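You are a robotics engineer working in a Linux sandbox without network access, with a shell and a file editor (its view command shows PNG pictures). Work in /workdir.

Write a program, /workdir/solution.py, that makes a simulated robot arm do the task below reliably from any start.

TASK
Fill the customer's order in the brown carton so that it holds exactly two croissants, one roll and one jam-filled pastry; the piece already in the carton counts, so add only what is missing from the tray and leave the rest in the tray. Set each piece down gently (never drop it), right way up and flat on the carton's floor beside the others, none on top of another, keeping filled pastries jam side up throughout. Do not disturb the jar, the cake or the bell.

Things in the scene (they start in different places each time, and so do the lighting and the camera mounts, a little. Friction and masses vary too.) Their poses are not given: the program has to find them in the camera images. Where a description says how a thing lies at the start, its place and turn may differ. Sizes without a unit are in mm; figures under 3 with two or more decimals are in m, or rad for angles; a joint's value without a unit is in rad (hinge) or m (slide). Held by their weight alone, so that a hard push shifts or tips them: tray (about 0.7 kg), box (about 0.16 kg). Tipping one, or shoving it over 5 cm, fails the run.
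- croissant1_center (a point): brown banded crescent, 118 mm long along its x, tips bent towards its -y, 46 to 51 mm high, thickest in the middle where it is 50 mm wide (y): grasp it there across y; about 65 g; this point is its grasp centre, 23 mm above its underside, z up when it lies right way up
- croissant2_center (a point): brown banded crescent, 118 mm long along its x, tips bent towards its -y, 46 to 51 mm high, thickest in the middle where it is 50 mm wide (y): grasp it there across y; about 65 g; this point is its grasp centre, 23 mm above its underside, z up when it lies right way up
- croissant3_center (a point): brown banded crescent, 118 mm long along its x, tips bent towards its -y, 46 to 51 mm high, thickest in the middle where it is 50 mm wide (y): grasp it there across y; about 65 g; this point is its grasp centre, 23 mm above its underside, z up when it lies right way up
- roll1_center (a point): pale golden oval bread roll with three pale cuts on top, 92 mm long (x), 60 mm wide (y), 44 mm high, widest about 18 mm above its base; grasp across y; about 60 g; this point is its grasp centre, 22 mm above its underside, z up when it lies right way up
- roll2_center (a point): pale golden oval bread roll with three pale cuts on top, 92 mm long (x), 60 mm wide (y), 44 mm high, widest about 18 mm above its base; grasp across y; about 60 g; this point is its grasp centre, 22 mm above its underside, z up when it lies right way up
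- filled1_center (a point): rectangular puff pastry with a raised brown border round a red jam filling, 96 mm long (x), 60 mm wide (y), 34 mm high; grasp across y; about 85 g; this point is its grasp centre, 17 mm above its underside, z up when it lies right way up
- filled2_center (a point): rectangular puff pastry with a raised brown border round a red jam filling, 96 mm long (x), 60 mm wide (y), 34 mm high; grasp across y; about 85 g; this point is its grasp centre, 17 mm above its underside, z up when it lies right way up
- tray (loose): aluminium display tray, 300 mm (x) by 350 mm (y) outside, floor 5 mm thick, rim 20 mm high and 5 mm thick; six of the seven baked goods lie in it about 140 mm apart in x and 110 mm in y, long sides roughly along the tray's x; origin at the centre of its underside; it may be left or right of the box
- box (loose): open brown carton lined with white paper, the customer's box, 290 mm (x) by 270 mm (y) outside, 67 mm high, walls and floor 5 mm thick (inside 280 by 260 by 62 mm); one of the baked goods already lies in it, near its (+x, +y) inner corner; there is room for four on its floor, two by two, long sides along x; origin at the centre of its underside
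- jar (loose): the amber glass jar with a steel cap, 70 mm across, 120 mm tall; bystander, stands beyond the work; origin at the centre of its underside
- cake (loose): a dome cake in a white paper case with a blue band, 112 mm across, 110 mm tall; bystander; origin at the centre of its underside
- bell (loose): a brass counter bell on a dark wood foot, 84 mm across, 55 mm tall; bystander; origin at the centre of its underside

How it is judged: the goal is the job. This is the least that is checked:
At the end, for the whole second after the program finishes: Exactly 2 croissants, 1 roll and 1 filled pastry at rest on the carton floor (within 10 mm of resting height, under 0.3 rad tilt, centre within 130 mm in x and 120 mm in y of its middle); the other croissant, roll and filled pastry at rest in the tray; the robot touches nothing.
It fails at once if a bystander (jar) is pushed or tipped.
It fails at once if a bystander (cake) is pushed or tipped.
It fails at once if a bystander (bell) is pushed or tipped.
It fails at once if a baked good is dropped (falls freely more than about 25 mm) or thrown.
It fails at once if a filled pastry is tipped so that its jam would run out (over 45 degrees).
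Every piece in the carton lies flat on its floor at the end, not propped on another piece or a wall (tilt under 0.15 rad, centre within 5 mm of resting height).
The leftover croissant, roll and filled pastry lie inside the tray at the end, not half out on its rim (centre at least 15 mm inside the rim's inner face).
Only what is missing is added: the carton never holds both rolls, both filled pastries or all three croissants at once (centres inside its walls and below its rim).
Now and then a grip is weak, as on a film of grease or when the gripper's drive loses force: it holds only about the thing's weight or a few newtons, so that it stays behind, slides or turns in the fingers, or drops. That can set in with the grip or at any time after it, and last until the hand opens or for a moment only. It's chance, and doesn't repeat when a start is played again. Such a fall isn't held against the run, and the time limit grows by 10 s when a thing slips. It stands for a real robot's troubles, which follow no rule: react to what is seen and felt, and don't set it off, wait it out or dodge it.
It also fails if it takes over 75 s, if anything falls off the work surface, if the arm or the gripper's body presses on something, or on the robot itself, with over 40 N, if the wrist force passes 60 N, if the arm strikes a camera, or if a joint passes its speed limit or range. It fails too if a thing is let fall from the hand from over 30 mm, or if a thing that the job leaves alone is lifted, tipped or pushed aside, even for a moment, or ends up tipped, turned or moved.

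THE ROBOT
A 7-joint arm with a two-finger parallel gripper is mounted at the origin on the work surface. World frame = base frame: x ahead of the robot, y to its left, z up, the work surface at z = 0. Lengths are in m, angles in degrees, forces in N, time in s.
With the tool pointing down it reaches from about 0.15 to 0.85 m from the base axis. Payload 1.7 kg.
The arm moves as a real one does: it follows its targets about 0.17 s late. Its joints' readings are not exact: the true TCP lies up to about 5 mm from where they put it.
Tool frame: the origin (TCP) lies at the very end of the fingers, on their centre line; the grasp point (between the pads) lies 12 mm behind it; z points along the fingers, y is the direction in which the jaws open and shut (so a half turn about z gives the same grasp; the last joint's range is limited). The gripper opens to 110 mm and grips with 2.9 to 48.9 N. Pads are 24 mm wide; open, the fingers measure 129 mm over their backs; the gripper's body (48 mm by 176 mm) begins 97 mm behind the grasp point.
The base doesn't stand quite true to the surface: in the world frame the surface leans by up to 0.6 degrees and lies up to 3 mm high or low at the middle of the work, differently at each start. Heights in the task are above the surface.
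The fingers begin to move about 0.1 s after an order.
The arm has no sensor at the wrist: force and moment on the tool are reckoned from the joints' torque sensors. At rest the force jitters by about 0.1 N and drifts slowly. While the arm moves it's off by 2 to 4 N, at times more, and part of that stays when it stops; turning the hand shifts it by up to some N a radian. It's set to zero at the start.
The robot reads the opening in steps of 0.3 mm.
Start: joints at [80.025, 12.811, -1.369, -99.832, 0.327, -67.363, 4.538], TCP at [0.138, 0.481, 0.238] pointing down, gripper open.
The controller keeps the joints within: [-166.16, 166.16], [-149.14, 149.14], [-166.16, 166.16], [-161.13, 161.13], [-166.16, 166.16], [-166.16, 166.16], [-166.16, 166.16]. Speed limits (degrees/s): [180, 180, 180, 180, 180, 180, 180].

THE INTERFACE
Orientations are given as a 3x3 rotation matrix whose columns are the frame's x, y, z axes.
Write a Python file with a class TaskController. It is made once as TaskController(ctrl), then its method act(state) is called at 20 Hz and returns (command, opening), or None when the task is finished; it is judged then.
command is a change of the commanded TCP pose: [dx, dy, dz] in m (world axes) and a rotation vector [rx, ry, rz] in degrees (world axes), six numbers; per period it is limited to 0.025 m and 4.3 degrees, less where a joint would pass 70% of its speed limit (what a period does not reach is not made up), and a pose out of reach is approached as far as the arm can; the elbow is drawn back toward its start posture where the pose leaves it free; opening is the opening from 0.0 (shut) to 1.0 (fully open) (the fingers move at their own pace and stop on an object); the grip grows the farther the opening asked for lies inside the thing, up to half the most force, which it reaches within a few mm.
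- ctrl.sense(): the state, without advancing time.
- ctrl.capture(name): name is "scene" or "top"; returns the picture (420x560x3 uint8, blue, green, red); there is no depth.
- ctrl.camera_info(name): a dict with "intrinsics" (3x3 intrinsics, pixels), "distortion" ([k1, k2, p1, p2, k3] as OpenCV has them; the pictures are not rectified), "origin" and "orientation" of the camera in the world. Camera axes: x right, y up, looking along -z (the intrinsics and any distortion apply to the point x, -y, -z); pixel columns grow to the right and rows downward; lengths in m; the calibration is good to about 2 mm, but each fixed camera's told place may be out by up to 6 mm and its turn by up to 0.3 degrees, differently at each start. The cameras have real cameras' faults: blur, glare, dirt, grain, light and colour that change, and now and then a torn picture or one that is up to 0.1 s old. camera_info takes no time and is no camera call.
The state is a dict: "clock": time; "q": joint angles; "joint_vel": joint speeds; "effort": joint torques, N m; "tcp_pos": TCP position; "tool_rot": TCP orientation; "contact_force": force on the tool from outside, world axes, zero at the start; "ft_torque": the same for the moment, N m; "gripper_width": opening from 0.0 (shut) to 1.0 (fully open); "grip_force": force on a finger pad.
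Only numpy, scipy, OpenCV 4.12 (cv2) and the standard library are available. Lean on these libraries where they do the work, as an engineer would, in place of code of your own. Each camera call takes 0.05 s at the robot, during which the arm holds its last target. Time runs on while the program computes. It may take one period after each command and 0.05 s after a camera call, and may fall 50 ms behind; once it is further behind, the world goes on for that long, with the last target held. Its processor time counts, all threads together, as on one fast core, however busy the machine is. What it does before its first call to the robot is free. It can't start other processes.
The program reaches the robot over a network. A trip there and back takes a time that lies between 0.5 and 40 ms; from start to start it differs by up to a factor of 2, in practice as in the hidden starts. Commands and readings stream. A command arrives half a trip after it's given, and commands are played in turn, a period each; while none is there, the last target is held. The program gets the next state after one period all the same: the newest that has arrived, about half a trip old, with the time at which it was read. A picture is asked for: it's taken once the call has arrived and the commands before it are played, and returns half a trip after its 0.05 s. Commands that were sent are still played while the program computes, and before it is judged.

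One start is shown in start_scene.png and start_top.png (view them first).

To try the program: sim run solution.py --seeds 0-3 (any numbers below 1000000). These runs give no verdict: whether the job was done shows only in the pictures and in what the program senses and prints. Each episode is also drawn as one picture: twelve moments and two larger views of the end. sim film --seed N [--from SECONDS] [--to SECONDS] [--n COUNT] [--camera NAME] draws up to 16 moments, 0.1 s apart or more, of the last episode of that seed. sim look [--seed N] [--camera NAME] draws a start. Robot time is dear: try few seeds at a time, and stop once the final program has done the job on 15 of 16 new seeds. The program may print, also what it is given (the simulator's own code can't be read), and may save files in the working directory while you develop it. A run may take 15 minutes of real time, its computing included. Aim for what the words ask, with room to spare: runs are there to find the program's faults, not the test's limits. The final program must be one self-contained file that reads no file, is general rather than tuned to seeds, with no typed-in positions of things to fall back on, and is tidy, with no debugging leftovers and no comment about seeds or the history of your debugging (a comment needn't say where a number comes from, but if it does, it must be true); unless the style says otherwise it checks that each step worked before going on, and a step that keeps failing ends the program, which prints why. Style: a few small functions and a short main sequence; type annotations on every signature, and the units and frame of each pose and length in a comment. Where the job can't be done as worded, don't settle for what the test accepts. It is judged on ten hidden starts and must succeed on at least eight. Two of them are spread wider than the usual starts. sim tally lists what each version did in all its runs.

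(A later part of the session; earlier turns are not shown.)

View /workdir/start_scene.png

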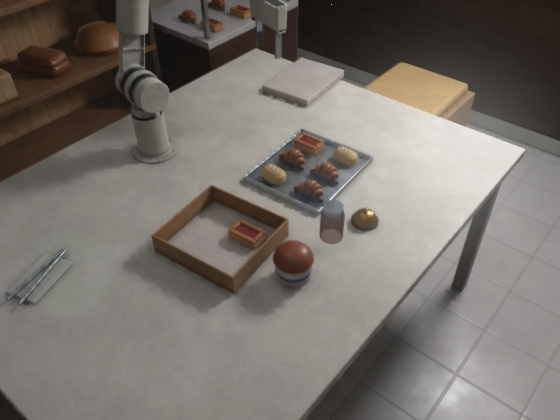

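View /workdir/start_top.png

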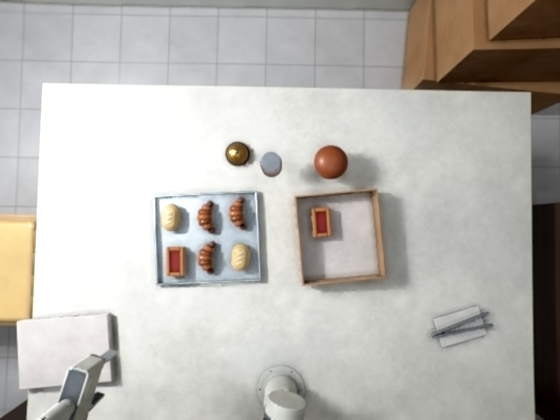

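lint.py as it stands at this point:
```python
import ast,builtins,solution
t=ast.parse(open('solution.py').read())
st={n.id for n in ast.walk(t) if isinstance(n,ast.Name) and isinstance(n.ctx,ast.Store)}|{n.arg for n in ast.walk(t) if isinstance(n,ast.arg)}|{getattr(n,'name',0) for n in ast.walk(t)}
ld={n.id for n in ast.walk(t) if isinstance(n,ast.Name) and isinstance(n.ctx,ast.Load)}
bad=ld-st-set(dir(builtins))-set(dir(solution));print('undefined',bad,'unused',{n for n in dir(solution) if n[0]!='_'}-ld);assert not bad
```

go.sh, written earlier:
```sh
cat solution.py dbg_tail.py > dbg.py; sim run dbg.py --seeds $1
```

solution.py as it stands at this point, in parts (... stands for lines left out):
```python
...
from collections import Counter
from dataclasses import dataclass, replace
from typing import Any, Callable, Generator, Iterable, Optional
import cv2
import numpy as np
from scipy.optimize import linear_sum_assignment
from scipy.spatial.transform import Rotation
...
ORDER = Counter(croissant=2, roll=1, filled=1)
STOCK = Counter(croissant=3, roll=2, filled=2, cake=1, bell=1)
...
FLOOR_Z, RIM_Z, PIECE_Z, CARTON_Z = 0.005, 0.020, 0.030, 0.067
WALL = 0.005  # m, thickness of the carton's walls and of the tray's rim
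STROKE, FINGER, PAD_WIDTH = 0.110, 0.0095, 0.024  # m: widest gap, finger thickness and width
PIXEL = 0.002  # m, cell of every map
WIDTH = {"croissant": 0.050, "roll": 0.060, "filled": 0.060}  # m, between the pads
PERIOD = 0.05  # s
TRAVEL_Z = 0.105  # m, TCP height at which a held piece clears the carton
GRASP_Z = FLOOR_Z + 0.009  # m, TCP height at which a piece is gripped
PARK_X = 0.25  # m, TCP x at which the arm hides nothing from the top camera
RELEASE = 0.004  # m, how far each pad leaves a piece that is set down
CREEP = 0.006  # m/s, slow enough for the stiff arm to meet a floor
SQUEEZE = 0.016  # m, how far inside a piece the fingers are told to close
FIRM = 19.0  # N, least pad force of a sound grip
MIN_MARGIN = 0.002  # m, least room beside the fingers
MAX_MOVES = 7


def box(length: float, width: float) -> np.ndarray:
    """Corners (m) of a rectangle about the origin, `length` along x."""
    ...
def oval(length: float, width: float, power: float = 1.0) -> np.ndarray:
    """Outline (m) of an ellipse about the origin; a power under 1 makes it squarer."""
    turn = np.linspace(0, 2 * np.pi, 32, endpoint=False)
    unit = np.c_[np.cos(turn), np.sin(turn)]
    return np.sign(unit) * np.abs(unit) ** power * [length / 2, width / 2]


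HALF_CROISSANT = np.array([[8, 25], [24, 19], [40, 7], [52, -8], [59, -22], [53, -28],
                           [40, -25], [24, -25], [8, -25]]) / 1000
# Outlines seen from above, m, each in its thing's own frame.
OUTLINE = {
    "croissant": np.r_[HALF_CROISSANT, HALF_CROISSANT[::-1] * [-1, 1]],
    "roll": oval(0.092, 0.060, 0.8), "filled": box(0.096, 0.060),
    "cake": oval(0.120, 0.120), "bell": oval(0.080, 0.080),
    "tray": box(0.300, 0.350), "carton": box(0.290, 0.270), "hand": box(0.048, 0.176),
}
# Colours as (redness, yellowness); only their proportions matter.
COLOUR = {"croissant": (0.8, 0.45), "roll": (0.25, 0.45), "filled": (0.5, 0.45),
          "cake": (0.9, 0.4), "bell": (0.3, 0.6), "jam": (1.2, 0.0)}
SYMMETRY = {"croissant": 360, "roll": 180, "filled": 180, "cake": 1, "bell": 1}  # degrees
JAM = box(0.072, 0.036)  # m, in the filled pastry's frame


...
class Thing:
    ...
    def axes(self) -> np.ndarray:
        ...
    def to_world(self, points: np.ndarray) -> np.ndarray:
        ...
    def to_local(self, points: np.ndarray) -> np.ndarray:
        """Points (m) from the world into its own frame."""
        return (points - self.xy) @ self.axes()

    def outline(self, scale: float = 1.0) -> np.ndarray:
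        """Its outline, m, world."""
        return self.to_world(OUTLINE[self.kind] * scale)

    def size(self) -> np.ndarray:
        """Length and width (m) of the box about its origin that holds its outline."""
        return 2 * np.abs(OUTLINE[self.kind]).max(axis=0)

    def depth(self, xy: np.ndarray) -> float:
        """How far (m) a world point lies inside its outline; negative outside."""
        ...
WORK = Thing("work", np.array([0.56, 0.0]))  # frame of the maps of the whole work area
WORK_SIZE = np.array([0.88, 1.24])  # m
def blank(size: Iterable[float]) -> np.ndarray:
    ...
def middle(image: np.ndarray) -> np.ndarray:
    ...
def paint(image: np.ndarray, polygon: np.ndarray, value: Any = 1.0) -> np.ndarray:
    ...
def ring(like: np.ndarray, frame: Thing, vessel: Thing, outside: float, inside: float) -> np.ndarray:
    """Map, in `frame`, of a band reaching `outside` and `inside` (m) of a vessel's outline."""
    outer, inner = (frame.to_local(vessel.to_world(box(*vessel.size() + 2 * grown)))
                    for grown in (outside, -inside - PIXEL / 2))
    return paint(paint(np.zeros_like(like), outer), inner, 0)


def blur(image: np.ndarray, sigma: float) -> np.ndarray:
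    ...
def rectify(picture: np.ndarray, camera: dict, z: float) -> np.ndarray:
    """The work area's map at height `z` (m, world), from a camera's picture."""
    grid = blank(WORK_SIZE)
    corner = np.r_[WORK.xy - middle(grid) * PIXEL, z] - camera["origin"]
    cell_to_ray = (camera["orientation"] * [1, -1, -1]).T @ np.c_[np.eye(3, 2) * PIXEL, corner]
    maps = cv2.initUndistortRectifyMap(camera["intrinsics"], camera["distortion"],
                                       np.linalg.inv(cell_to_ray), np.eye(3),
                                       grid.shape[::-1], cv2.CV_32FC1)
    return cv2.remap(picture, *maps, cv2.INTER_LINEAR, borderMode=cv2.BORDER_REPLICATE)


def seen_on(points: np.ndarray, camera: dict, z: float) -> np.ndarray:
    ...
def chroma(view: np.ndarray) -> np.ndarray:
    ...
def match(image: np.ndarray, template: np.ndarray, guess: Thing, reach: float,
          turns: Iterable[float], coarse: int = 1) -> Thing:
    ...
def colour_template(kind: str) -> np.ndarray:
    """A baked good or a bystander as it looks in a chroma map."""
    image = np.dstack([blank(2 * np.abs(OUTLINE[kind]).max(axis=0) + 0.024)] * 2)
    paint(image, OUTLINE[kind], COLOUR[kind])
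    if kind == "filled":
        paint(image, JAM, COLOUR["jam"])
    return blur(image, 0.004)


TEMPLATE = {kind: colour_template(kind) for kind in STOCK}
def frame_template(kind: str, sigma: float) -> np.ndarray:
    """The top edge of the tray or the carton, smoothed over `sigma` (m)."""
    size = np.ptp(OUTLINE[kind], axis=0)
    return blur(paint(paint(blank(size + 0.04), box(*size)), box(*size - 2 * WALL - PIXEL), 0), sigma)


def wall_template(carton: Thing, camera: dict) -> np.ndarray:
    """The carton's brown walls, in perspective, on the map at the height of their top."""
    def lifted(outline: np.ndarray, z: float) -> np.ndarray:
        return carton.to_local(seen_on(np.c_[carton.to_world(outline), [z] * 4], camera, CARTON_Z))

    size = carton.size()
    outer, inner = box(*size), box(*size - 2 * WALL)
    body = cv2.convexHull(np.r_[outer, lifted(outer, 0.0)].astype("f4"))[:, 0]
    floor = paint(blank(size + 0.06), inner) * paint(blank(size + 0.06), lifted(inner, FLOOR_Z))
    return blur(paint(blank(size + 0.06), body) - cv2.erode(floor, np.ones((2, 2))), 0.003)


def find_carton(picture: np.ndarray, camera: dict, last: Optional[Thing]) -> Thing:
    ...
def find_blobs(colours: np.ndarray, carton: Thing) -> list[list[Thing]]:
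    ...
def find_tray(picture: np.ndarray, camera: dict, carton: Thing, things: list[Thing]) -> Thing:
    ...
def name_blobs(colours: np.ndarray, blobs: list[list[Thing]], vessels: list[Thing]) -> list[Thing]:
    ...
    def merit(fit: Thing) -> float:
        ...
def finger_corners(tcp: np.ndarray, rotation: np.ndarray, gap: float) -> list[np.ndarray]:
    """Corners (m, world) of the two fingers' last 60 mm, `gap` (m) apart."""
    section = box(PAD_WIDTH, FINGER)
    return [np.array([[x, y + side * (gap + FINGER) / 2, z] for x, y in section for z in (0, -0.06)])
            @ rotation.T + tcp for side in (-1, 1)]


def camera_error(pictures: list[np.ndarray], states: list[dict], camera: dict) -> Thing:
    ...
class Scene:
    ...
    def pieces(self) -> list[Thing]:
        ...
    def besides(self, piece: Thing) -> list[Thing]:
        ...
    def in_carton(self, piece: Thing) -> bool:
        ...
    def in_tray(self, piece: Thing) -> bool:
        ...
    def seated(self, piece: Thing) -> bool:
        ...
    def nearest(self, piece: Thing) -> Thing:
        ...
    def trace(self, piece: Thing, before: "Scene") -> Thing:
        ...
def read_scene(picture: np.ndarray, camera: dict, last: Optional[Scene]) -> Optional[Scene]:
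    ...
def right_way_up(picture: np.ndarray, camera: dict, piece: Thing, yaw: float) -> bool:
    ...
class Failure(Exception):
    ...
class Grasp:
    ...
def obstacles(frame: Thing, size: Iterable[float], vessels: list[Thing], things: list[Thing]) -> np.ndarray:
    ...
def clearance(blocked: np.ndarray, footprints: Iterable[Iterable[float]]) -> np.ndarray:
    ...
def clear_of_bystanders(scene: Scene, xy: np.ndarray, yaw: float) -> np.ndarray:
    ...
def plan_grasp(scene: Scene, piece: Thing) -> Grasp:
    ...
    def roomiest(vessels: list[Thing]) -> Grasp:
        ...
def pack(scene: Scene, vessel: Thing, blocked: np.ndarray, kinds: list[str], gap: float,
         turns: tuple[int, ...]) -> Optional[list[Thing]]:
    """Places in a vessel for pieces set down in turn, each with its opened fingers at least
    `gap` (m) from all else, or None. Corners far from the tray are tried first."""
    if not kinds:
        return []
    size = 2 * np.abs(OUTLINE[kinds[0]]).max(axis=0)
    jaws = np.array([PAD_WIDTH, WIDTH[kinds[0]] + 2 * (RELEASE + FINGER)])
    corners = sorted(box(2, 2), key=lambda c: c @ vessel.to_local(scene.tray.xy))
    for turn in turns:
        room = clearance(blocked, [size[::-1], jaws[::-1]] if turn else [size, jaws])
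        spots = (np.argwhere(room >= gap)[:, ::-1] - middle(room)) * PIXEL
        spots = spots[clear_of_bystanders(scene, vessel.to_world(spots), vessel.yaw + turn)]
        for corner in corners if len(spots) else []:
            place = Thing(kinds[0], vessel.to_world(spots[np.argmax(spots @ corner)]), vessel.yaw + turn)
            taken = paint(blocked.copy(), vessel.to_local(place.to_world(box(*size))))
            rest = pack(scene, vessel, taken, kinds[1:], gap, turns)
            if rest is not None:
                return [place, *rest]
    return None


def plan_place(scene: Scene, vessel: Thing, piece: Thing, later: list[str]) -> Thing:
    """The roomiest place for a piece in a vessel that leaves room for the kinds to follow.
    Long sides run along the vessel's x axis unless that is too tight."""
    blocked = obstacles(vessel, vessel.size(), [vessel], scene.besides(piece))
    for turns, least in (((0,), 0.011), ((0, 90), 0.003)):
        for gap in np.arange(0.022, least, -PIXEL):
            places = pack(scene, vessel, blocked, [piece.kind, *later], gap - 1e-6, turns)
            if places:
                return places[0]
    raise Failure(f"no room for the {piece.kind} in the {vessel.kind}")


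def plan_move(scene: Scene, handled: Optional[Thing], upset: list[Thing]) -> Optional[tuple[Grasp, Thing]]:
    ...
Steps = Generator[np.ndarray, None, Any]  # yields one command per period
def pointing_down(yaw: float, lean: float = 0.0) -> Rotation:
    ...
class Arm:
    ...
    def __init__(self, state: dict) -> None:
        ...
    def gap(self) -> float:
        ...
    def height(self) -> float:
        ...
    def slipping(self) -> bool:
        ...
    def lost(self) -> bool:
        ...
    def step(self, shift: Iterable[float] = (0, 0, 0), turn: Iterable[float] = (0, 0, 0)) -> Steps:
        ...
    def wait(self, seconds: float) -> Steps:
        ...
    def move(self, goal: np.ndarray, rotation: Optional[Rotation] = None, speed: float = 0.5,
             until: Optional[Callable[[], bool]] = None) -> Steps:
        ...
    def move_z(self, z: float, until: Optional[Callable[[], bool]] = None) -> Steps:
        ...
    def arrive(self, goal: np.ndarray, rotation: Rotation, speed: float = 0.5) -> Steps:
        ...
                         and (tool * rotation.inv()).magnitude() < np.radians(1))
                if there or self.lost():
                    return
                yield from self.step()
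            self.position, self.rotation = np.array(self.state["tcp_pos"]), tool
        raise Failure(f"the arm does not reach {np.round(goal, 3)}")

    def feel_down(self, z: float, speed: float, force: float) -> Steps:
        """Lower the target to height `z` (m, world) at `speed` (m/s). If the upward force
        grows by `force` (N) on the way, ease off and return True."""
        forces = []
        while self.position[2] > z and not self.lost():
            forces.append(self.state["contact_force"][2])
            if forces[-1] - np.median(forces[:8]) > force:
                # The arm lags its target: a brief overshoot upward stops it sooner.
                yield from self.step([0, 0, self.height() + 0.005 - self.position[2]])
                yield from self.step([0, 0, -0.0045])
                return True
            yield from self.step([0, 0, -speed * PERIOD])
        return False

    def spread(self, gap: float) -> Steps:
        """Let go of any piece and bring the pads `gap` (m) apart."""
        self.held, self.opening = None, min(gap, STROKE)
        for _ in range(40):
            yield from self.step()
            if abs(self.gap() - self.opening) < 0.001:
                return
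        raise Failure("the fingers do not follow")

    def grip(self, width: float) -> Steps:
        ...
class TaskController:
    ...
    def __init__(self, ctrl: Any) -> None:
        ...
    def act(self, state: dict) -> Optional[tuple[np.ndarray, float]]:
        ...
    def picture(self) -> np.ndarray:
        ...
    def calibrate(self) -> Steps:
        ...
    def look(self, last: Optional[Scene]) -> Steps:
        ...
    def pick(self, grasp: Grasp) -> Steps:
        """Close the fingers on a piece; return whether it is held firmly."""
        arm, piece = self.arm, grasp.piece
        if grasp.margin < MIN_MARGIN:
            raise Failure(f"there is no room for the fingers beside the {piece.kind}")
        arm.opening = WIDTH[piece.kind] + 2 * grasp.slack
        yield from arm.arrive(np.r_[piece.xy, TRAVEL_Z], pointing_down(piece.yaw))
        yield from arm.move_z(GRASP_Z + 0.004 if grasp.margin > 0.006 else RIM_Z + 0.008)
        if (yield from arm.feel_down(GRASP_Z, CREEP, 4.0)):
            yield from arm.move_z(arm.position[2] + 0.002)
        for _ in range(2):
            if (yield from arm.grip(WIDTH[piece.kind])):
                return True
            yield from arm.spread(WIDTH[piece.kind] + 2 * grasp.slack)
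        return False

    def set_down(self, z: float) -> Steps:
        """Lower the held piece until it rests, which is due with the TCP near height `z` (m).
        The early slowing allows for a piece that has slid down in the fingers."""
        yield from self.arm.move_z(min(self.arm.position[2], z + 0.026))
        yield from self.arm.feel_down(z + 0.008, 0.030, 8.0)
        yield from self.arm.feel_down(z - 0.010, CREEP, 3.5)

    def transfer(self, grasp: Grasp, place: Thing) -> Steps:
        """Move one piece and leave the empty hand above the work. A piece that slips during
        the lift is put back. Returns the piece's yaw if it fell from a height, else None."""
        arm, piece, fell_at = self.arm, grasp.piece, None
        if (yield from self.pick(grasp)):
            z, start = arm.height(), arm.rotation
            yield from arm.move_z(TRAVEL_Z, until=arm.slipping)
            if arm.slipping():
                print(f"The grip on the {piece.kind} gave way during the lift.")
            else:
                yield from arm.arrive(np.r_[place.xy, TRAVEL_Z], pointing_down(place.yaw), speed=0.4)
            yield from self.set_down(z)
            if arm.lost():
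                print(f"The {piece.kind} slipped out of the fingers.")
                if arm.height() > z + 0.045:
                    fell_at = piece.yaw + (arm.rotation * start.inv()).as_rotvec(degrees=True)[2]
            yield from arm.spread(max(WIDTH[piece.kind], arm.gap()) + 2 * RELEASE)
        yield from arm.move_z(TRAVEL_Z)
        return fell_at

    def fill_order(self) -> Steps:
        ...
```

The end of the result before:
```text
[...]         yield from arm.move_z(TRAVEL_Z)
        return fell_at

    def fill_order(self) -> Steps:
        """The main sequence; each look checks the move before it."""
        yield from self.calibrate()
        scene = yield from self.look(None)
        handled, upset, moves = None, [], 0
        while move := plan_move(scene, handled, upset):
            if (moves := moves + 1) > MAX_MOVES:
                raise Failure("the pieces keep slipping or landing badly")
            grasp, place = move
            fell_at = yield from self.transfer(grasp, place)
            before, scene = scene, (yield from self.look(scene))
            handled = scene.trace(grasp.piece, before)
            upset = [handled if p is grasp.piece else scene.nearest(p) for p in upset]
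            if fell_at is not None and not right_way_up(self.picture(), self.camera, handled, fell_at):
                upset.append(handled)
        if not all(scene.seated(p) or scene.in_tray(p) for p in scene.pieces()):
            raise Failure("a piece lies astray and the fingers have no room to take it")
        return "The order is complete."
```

```bash
cd /workdir; python3 - <<'E'
s=open('solution.py').read()
def sub(a,b,new):
    global s
    i=s.index(a);j=s.index(b,i) if b else len(s);s=s[:i]+new+s[j:]
def rep(a,b):
    global s
    assert s.count(a)==1,a
    s=s.replace(a,b)
sub('    def feel_down','    def spread','''    def ease_off(self) -> Steps:
        """End a descent just above where the TCP is. The arm lags its target, so a brief
        overshoot upward stops it sooner."""
        yield from self.step([0, 0, self.height() + 0.005 - self.position[2]])
        yield from self.step([0, 0, -0.0045])

    def feel_down(self, z: float, speed: float = 0.030, force: float = 8.0) -> Steps:
        """Lower the target to height `z` (m, world) at `speed` (m/s). If the upward force
        grows by `force` (N) on the way, ease off and return True."""
        forces = []
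        while self.position[2] > z and not self.lost():
            forces.append(self.state["contact_force"][2])
            if forces[-1] - np.median(forces[:8]) > force:
                yield from self.ease_off()
                return True
            yield from self.step([0, 0, -speed * PERIOD])
        return False

    def creep_down(self, z: float) -> Steps:
        """Feel down slowly enough to meet a hard floor, and stop no lower than was felt."""
        touched = yield from self.feel_down(z, CREEP, 3.5)
        if not touched:
            yield from self.ease_off()
        return touched

''')
rep('''        yield from arm.move_z(GRASP_Z + 0.004 if grasp.margin > 0.006 else RIM_Z + 0.008)
        if (yield from arm.feel_down(GRASP_Z, CREEP, 4.0)):
''','''        roomy = grasp.margin >= 0.010
        yield from arm.move_z(GRASP_Z + 0.004 if roomy else 2 * PIECE_Z)
        if not roomy and (yield from arm.feel_down(RIM_Z + 0.012)):
            return False
        if (yield from arm.creep_down(GRASP_Z - 0.002)):
''')
rep('''        """Close the fingers on a piece; return whether it is held firmly."""''','''        """Close the fingers on a piece; return whether it is held firmly. Where room is
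        short, the fingers feel their way down past the pieces and the rim."""''')
rep('feel_down(z + 0.008, 0.030, 8.0)','feel_down(z + 0.008)')
rep('feel_down(z - 0.010, CREEP, 3.5)','creep_down(z - 0.010)')
rep('''            yield from arm.spread(max(WIDTH[piece.kind], arm.gap()) + 2 * RELEASE)
''','''            yield from arm.spread(max(WIDTH[piece.kind], arm.gap()) + 2 * RELEASE)
        else:
            print(f"The fingers got no firm hold on the {piece.kind}.")
''')
sub('    def size(self)','    def depth','')
rep('''# Colours as''','''# Length and width, m, of the box about each origin that holds the outline.
SIZE = {kind: 2 * np.abs(outline).max(axis=0) for kind, outline in OUTLINE.items()}
# Colours as''')
s=s.replace('vessel.size()','SIZE[vessel.kind]').replace('carton.size()','SIZE["carton"]').replace('2 * np.abs(OUTLINE[kind]).max(axis=0)','SIZE[kind]').replace('np.ptp(OUTLINE[kind], axis=0)','SIZE[kind]').replace('2 * np.abs(OUTLINE[kinds[0]]).max(axis=0)','SIZE[kinds[0]]')
rep('''HALF_CROISSANT = np''','''# One half of a croissant's outline, m, in its own frame.
HALF_CROISSANT = np''')
rep('''    """The work area's map at''','''    """The work area's map at''')
rep('''    """Corners (m, world) of the two fingers' last 60 mm, `gap` (m) apart."""''','''    """Corners (m, world) of the two fingers' last 60 mm, `gap` (m) apart, at a world TCP pose."""''')
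open('solution.py','w').write(s)
E
python3 lint.py; cat > tf.py <<'E'
exec(open('tl.py').read().split('out=[]')[0])
D=[(f,cv2.imread(f).astype('f4'),c) for f in sorted(glob.glob('lk/*.png'))]
for f in glob.glob('ex/r*.pkl'):
    d=pickle.load(open(f,'rb'));D+=[(f,p.astype('f4'),d['cam']) for p in d['looks'][-2:]]
R=[]
for f,p,c in D:
    ca=V.find_carton(p,c,None);col=V.chroma(V.rectify(p,c,.03));B=V.find_blobs(col,ca);tr=V.find_tray(p,c,ca,[b[0] for b in B if b[0].score>.75]);T=V.name_blobs(col,B,[ca,tr])
    fl=[max(x.score-.15*(ca.depth(x.xy)<0 and tr.depth(x.xy)<0) for x in b if x.kind in V.ORDER) for b in B if min(np.linalg.norm(b[0].xy-t.xy) for t in T)>.03]
    lo=min(t.score for t in T if t.kind in V.ORDER);R.append((round(lo-max(fl+[0]),2),round(lo,2),f,len(T)))
print(sorted(R)[:8])
E
python3 tf.py; sh go.sh 200-205
```

```text
undefined set() unused {'TaskController'}
[(0.1, 0.81, 'lk/114.png', 9), (0.14, 0.83, 'lk/148.png', 9), (0.15, 0.73, 'lk/172.png', 9), (0.15, 0.82, 'lk/136.png', 9), (0.16, 0.83, 'lk/140.png', 9), (0.21, 0.86, 'lk/160.png', 9), (0.22, 0.79, 'lk/105.png', 9), (0.22, 0.9, 'lk/120.png', 9)]
seed 200: ran (47.94 s, 2.49 s of it while the program computed)
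  peaks (forces smoothed over 0.04 s; joint_speed as a share of its limit): {'wrist_N': 8.48, 'joint_speed': 0.46}
  printed:
    id 53071
      3.2 calib [-4. -4.  0.]
      4.0 look  carton [ 0.54  -0.208] -1.8 fT0.97 fT0.96 cT0.90 cC0.93 cT0.86 rT0.98 rT0.97
      4.0 roll [0.464 0.108] -2 margin 14 -> [ 0.612 -0.274] -2 w 58.3->58.3 F 23.4..23.5 z 13.4->14.9 Fz 8
     16.6 look err [-0.3  2. ] 5 carton [ 0.538 -0.206] -1.8 fT0.97 fT0.96 cT0.90 cC0.93 cT0.86 rT0.97 rC0.97
     16.6 filled [0.598 0.108] 2 margin 14 -> [ 0.476 -0.138] -2 w 59.8->59.8 F 24.4..24.4 z 13.8->13.3 Fz 9
     29.0 look err [-0.4  1.7] 0 carton [ 0.538 -0.206] -1.5 fC0.97 fT0.96 cT0.90 cC0.93 cT0.86 rT0.97 rC0.97
     29.0 croissant [0.48  0.326] 345 margin 9 -> [ 0.486 -0.274] -2 w 49.7->49.7 F 24.4..24.5 z 14.0->12.2 Fz 4
     45.8 look err [ 3.5 -1.6] 3 carton [ 0.538 -0.206] -1.8 fC0.97 fT0.96 cC0.93 cT0.86 cC0.92 rT0.97 rC0.97
    The order is complete.
seed 201: ran (45.02 s, 1.57 s of it while the program computed)
  peaks (forces smoothed over 0.04 s; joint_speed as a share of its limit): {'wrist_N': 8.59, 'joint_speed': 0.35}
  printed:
    id 52949
      3.3 calib [2. 4. 0.]
      4.0 look  carton [ 0.505 -0.319] 0.2 fT0.95 fT0.95 cT0.93 cC0.94 cT0.92 rT0.98 rT0.97
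      4.0 roll [0.59  0.102] 2 margin 14 -> [ 0.432 -0.253] 0 w 57.7->57.7 F 24.2..24.2 z 14.9->12.2 Fz 11
     16.9 look err [1.7 5.4] -2 carton [ 0.507 -0.319] 0.5 fT0.95 fT0.95 cT0.93 cC0.94 cT0.92 rT0.97 rC0.97
     16.9 filled [ 0.586 -0.016] 6 margin 14 -> [ 0.437 -0.384] 0 w 59.8->59.8 F 24.4..24.5 z 15.1->12.4 Fz 8
     29.9 look err [0.9 1.8] 1 carton [ 0.507 -0.319] 0.2 fC0.95 fT0.95 cT0.93 cC0.94 cT0.92 rT0.97 rC0.97
     29.9 croissant [ 0.458 -0.017] 9 margin 14 -> [ 0.567 -0.389] 0 w 50.0->50.0 F 24.3..24.3 z 14.9->12.9 Fz 8
     43.0 look err [1.1 0.8] -2 carton [ 0.507 -0.319] 0.5 fC0.96 fT0.95 cC0.94 cC0.94 cT0.92 rT0.97 rC0.97
    The order is complete.
seed 202: ran (45.31 s, 1.61 s of it while the program computed)
  peaks (forces smoothed over 0.04 s; joint_speed as a share of its limit): {'wrist_N': 6.95, 'joint_speed': 0.37}
  printed:
    id 53663
      3.2 calib [4. 0. 0.]
      4.0 look  carton [ 0.583 -0.237] 4.8 fT0.95 fT0.94 cT0.92 cT0.90 cC0.93 rT0.94 rT0.96
      4.0 filled [0.656 0.18 ] -4 margin 14 -> [ 0.516 -0.309] 5 w 59.8->59.8 F 24.4..24.5 z 13.7->13.0 Fz 8
     17.3 look err [ 3.5 -1.3] 1 carton [ 0.583 -0.237] 4.5 fT0.94 fC0.96 cT0.92 cC0.93 cT0.91 rT0.96 rT0.96
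     17.3 roll [0.662 0.074] 2 margin 14 -> [ 0.507 -0.215] 4 w 58.0->58.0 F 23.5..23.5 z 13.6->13.5 Fz 7
     29.8 look err [1.6 2.9] -6 carton [ 0.583 -0.237] 4.5 fT0.94 fC0.94 cT0.92 cT0.91 cC0.93 rT0.96 rC0.92
     29.8 croissant [0.514 0.174] 3 margin 14 -> [ 0.648 -0.302] 4 w 49.7->49.7 F 24.4..24.4 z 13.4->11.9 Fz 5
     43.3 look err [ 1.9 -2. ] -2 carton [ 0.583 -0.237] 4.8 fT0.94 fC0.94 cC0.92 cT0.91 cC0.93 rT0.96 rC0.93
    The order is complete.
seed 203: ran (42.72 s, 1.57 s of it while the program computed)
  peaks (forces smoothed over 0.04 s; joint_speed as a share of its limit): {'wrist_N': 13.04, 'joint_speed': 0.41}
  printed:
    id 54977
      3.3 calib [-2.  8.  0.]
      4.0 look  carton [ 0.462 -0.098] -0.8 fT0.92 cT0.91 cT0.92 fT0.89 cC0.93 rT0.92 rT0.92
      4.0 roll [0.416 0.297] 159 margin 14 -> [ 0.389 -0.161] -1 w 59.5->59.5 F 21.6..21.6 z 13.5->15.7 Fz 14
     16.3 look err [ 4.6 -0.8] 7 carton [ 0.462 -0.098] -1.0 fT0.92 cT0.91 fT0.89 cT0.92 cC0.94 rT0.94 rC0.94
     16.3 filled [0.54  0.192] -3 margin 14 -> [ 0.393 -0.065] -1 w 59.8->59.8 F 24.4..24.4 z 13.9->14.9 Fz 15
     28.3 look err [3.1 1.1] -0 carton [ 0.462 -0.098] -1.0 fC0.94 cT0.91 fT0.89 cT0.92 cC0.94 rT0.94 rC0.90
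     28.3 croissant [0.55 0.29] 3 margin 14 -> [ 0.521 -0.169] -1 w 50.0->50.0 F 24.1..24.2 z 14.0->16.3 Fz 8
     40.7 look err [ 5.  -0.7] -2 carton [ 0.462 -0.098] -0.8 fC0.94 fT0.90 cC0.93 cT0.92 cC0.94 rT0.94 rC0.87
    The order is complete.
seed 204: ran (45.17 s, 1.8 s of it while the program computed)
  peaks (forces smoothed over 0.04 s; joint_speed as a share of its limit): {'wrist_N': 8.04, 'joint_speed': 0.41}
  printed:
    id 51844
      3.3 calib [ 6. -2.  0.]
      4.1 look  carton [ 0.547 -0.242] -3.2 fT0.95 cT0.92 cC0.94 rT0.96 fT0.94 rT0.97 cT0.90
      4.1 roll [0.634 0.084] -4 margin 14 -> [ 0.479 -0.172] -3 w 58.0->58.0 F 23.5..23.5 z 14.2->13.2 Fz 9
     16.5 look err [2.8 2. ] -3 carton [ 0.549 -0.242] -3.2 fT0.95 cT0.92 cC0.94 rT0.96 fT0.94 rC0.97 cT0.89
     16.5 filled [0.498 0.196] -4 margin 14 -> [ 0.476 -0.302] -3 w 59.8->59.8 F 24.4..24.5 z 14.2->12.2 Fz 10
     29.9 look err [2.3 0.1] 0 carton [ 0.549 -0.242] -3.2 fC0.97 cT0.92 cC0.94 rT0.96 fT0.94 rC0.97 cT0.89
     29.9 croissant [0.498 0.088] -4 margin 14 -> [ 0.605 -0.315] -3 w 49.7->49.7 F 24.4..24.4 z 14.2->12.4 Fz 6
     43.1 look err [ 0.9 -0.8] 0 carton [ 0.549 -0.242] -3.0 fC0.96 cC0.93 cC0.93 rT0.96 fT0.94 rC0.97 cT0.88
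    The order is complete.
seed 205: ran (45.3 s, 1.58 s of it while the program computed)
  peaks (forces smoothed over 0.04 s; joint_speed as a share of its limit): {'wrist_N': 9.57, 'joint_speed': 0.49}
  printed:
    id 54095
      3.1 calib [2. 4. 0.]
      3.8 look  carton [ 0.465 -0.124] -5.8 fC0.96 fT0.95 cT0.91 cT0.91 cT0.91 rT0.94 rT0.96
      3.8 roll [0.534 0.176] 3 margin 14 -> [ 0.537 -0.202] -6 w 57.7->57.7 F 24.3..24.3 z 13.6->13.1 Fz 10
     18.1 look err [2.5 0.2] 1 carton [ 0.465 -0.122] -5.5 fT0.95 fC0.96 cT0.91 cT0.90 cT0.91 rT0.93 rC0.94
     18.1 croissant [0.41  0.298] -6 margin 14 -> [ 0.536 -0.093] -6 w 49.7->49.7 F 24.4..24.4 z 13.7->13.5 Fz 9
     31.0 look err [1.7 2.5] -0 carton [ 0.465 -0.122] -5.5 fT0.95 fC0.96 cT0.90 cC0.93 cT0.91 rT0.94 rC0.93
     31.0 croissant [0.548 0.283] 350 margin 14 -> [ 0.412 -0.045] -6 w 49.7->49.7 F 24.3..24.3 z 13.7->13.1 Fz 12
     43.4 look err [3.6 2.6] -0 carton [ 0.465 -0.122] -5.5 fT0.94 fC0.96 cC0.93 cC0.94 cT0.91 rT0.94 rC0.93
    The order is complete.
seed 200 drawn, picture: /workdir/pics/film_46_200.png
seed 201 drawn, picture: /workdir/pics/film_46_201.png
seed 202 drawn, picture: /workdir/pics/film_46_202.png
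seed 203 drawn, picture: /workdir/pics/film_46_203.png
seed 204 drawn, picture: /workdir/pics/film_46_204.png
seed 205 drawn, picture: /workdir/pics/film_46_205.png
6 run
```

```bash
cd /workdir; cat > sd.py <<'E'
import pickle,glob,sys,os,numpy as np
for f in sorted(glob.glob('ex/r*.pkl'),key=os.path.getmtime)[-int(sys.argv[1]):]:
    L=pickle.load(open(f,'rb'))['log'];o=[]
    for i in range(1,len(L)):
        if L[i-1]['held'] and not L[i]['held']:
            b=np.median([l['contact_force'][2] for l in L[i-14:i-5]]);o.append(str((np.array([l['contact_force'][2] for l in L[i-4:i+2]])-b).round().astype(int)))
    print(f,*o)
E
python3 sd.py 6; python3 - <<'E'
import cv2,numpy as np
T=[cv2.imread(f'/workdir/pics/film_46_{s}.png')[675:] for s in range(200,206)]
T=[cv2.resize(np.hstack([t[120:330,110:470],t[70:280,720:1080]]),None,fx=1.35,fy=1.35,interpolation=cv2.INTER_CUBIC) for t in T]
cv2.imwrite('/workdir/v0.png',np.vstack([np.hstack(T[i:i+2]) for i in (0,2,4)]))
E
sim tally | tail -5
```

View /workdir/v0.png

```text
ex/r54977.pkl [ 0  0  8 11 14  0] [ 0  1 12 12 16  1] [-1  1  5  7  9  1]
ex/r52949.pkl [-1  0  7  8  9  0] [ 0 -1  4  5  6  0] [0 1 4 5 7 3]
ex/r53663.pkl [-1  3  4  6  7  0] [ 0 -1  4  6  6 -1] [1 1 4 5 5 2]
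ex/r53071.pkl [1 1 4 6 8 0] [ 0  0  5  7  9 -1] [ 0  1  2  1  0 -3]
ex/r54095.pkl [-1  0  5  7  8  0] [0 1 4 7 8 0] [ 1  1  9 10 10  0]
ex/r51844.pkl [ 0  0  5  7  7 -1] [0 3 6 7 9 0] [-1  0  3  4  5  0]
version 7, dbg.py: 4 runs, on seeds 0,6,16,20; peak wrist force 12 N, highest fall 0 mm, largest shift of a thing to be left alone 0 mm
version 8, dbg.py: 4 runs, on seeds 140,148,150,169; peak wrist force 1 N, highest fall 0 mm, largest shift of a thing to be left alone 0 mm
version 9, dbg.py: 4 runs, on seeds 140,148,150,169; peak wrist force 18 N, highest fall 0 mm, largest shift of a thing to be left alone 0 mm
version 10, dbg.py: 6 runs, on seeds 200-205; peak wrist force 13 N, highest fall 0 mm, largest shift of a thing to be left alone 0 mm
The program as it stands hasn't run.
```

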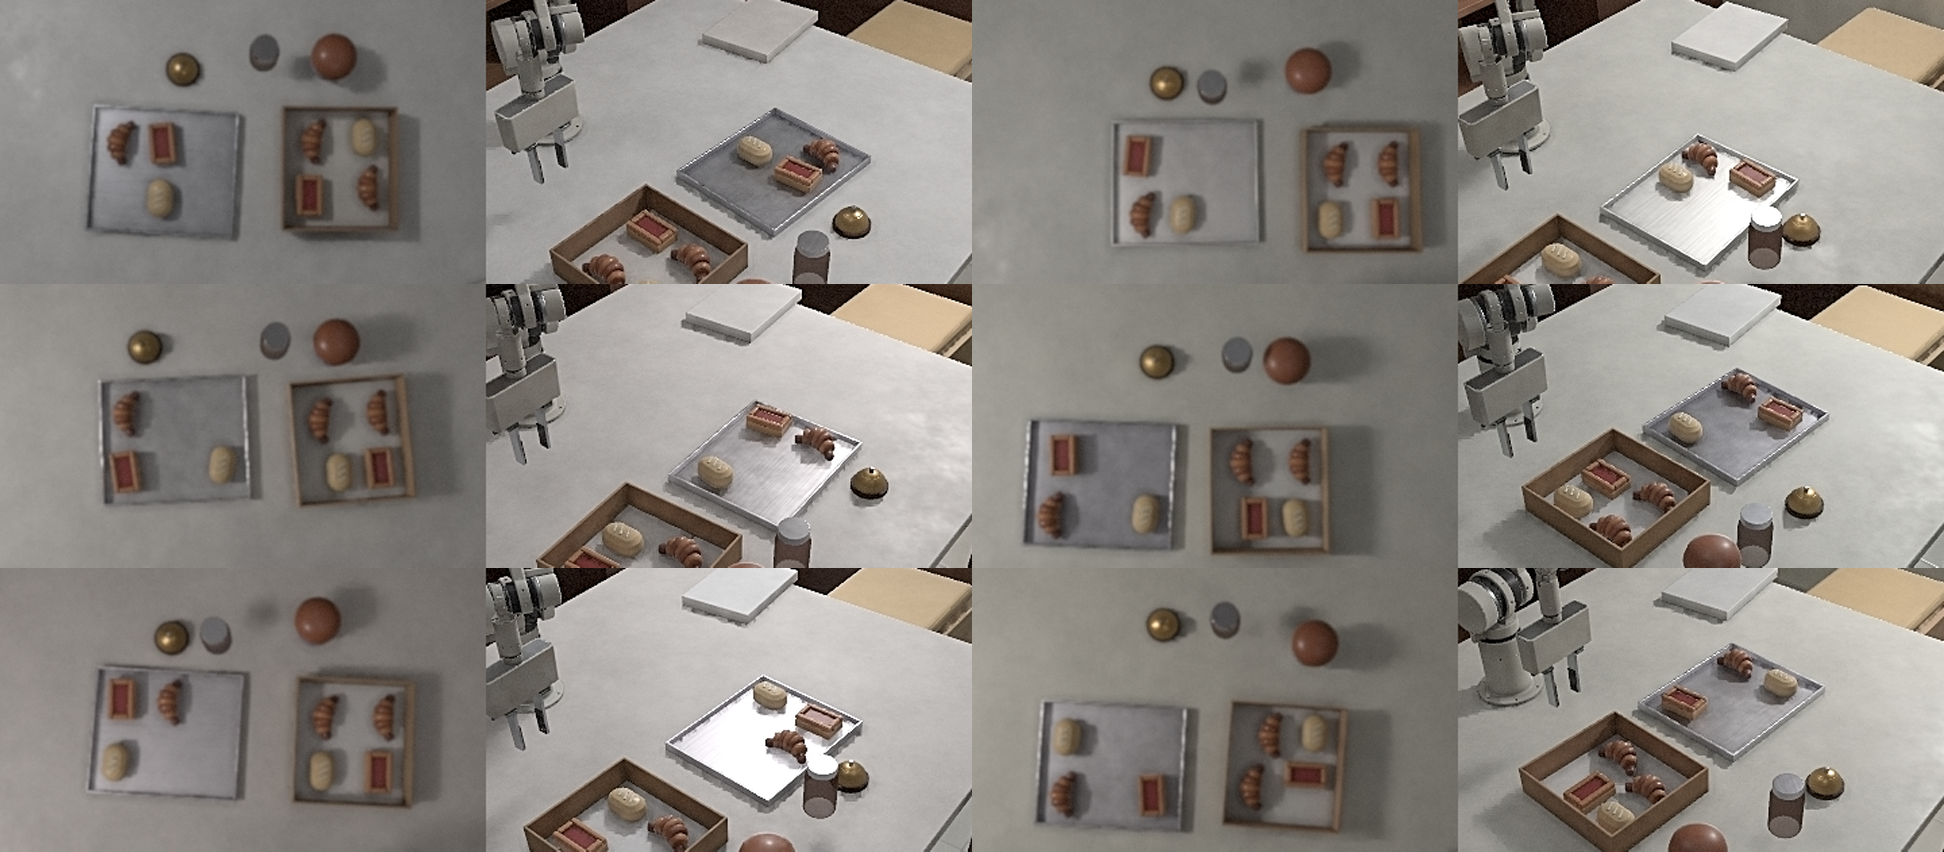

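```bash
cd /workdir; sed -i 's/^FIRM = 19.0/FIRM = 17.0/; s/feel_down(z, CREEP, 3.5)/feel_down(z, CREEP, 4.5)/' solution.py
cat > inj_tail.py <<'E'

_D=TaskController
class TaskController(_D):
    n=0;spoof=False
    def look(s,*a):
        s.sc=yield from super().look(*a); return s.sc
    def act(s,st):
        on=s.spoof and s.arm.held is not None and s.arm.position[2]>.0155
        if on or (s.spoof and getattr(s,'k',0) and s.arm.held is not None):
            s.k=getattr(s,'k',0)+1
            if s.k>7: st=dict(st,gripper_width=s.arm.opening/STROKE,grip_force=0.)
            else: st=dict(st,gripper_width=s.arm.held/STROKE,grip_force=24.)
        r=super().act(st)
        if r and s.spoof and s.arm.held is not None and s.arm.opening<s.arm.held-.015: r=(r[0],(s.arm.held+.008)/STROKE)
        return r
    def transfer(s,g,pl):
        s.n+=1; mode=MODE
        if mode=='A' and s.n==1:
            s.spoof=True; r=yield from super().transfer(g,pl); s.spoof=False; return r
        if mode=='A' and s.n==2:
            t=s.sc.tray; loc=t.to_local(g.piece.xy); side=-np.sign(t.to_local(s.sc.carton.xy)[1])
            pl=Thing(pl.kind,t.to_world(np.array([0.,side*.222])),t.yaw+90)
        r=yield from super().transfer(g,pl)
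        if mode=='B' and g.piece.kind=='croissant' and not getattr(s,'done',0):
            s.done=1; return pl.yaw+180
        return r
E
for m in A:201 B:204; do (cat solution.py dbg_tail.py; echo "MODE='${m%:*}'"; cat inj_tail.py) > inj.py; sim run inj.py --seeds ${m#*:}; done
```

```text
seed 201: ran (70.55 s, 2.22 s of it while the program computed)
  peaks (forces smoothed over 0.04 s; joint_speed as a share of its limit): {'wrist_N': 9.67, 'joint_speed': 0.54}
  printed:
    id 52949
      3.3 calib [2. 4. 0.]
      4.0 look  carton [ 0.505 -0.319] 0.2 fT0.95 fT0.95 cT0.93 cC0.94 cT0.92 rT0.98 rT0.97
    The grip on the roll gave way during the lift.
    The roll slipped out of the fingers.
      4.0 roll [0.59  0.102] 2 margin 14 -> [ 0.432 -0.253] 0 w 57.7->41.7 F 0.0..24.2 z 14.9->41.9 Fz 3
     11.9 look err [132.2  -7.1] -8 carton [ 0.505 -0.319] 0.2 fT0.95 fT0.95 cT0.93 cC0.94 cT0.92 rT0.98 rT0.97
     11.9 roll [0.59  0.104] 3 margin 14 -> [0.522 0.308] 90 w 57.7->57.7 F 24.2..24.3 z 14.6->10.5 Fz 12
     27.5 look err [3.9 0.1] 2 carton [ 0.505 -0.319] 0.2 fT0.95 fT0.95 cT0.93 cC0.94 cT0.92 rT0.97 r?0.96
     27.5 roll [0.522 0.312] 93 margin 14 -> [ 0.433 -0.383] 0 w 58.3->57.7 F 23.0..24.5 z 14.5->5.8 Fz 6
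     43.1 look err [3.2 3.4] 1 carton [ 0.507 -0.319] 0.2 fT0.95 fT0.95 cT0.93 cC0.94 cT0.92 rC0.97 rT0.97
     43.1 croissant [ 0.458 -0.022] 9 margin 13 -> [ 0.561 -0.391] 0 w 49.7->49.7 F 24.3..24.3 z 14.5->12.5 Fz 11
     56.1 look err [1.1 0.8] -2 carton [ 0.507 -0.319] 0.5 fT0.95 fT0.95 cC0.94 cC0.93 cT0.92 rC0.97 rT0.97
     56.1 filled [ 0.586 -0.022] 6 margin 12 -> [ 0.434 -0.286] 0 w 59.8->59.8 F 24.4..24.5 z 14.9->12.9 Fz 9
     68.6 look err [-0.3  1.7] 1 carton [ 0.507 -0.319] 0.2 fT0.95 fC0.96 cC0.94 cC0.93 cT0.92 rC0.96 rT0.97
    The order is complete.
seed 201 drawn, picture: /workdir/pics/film_47_201.png
1 run
seed 204: ran (71.79 s, 2.5 s of it while the program computed)
  peaks (forces smoothed over 0.04 s; joint_speed as a share of its limit): {'wrist_N': 8.78, 'joint_speed': 0.4}
  printed:
    id 51844
      3.3 calib [ 6. -2.  0.]
      4.1 look  carton [ 0.547 -0.242] -3.2 fT0.95 cT0.92 cC0.94 rT0.96 fT0.94 rT0.97 cT0.90
      4.1 roll [0.634 0.084] -4 margin 14 -> [ 0.479 -0.172] -3 w 58.0->58.0 F 23.5..23.5 z 14.2->13.2 Fz 9
     16.7 look err [2.6 2.2] -3 carton [ 0.549 -0.242] -3.2 fT0.95 cT0.92 cC0.94 rT0.96 fT0.93 rC0.97 cT0.89
     16.7 filled [0.498 0.196] -3 margin 14 -> [ 0.476 -0.302] -3 w 59.8->59.8 F 24.4..24.5 z 14.2->12.2 Fz 10
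     30.1 look err [ 2.3 -0. ] 0 carton [ 0.549 -0.242] -3.2 fC0.97 cT0.92 cC0.94 rT0.96 fT0.94 rC0.97 cT0.88
     30.1 croissant [0.498 0.088] -4 margin 14 -> [ 0.605 -0.315] -3 w 49.7->49.7 F 24.4..24.4 z 14.2->12.4 Fz 10
     43.2 look err [ 0.9 -0.9] 0 carton [ 0.549 -0.242] -3.0 fC0.96 cC0.93 cC0.94 rT0.96 fT0.94 rC0.98 cT0.88
     43.2 croissant [ 0.606 -0.316] -3 margin 13 -> [0.638 0.106] -4 w 49.7->49.7 F 24.4..24.4 z 14.1->15.9 Fz 10
     56.1 look err [-2.2 -0.5] 0 carton [ 0.549 -0.242] -3.2 fC0.96 cC0.94 cT0.93 rT0.96 fT0.94 rC0.97 cT0.89
     56.1 croissant [0.646 0.19 ] -2 margin 12 -> [ 0.605 -0.315] -3 w 50.0->50.0 F 24.3..24.3 z 14.1->12.0 Fz 10
     69.8 look err [ 0.9 -2.8] 0 carton [ 0.549 -0.24 ] -3.0 fC0.97 cC0.93 cC0.94 rT0.96 fT0.93 cT0.94 rC0.97
    The order is complete.
seed 204 drawn, picture: /workdir/pics/film_48_204.png
1 run
```

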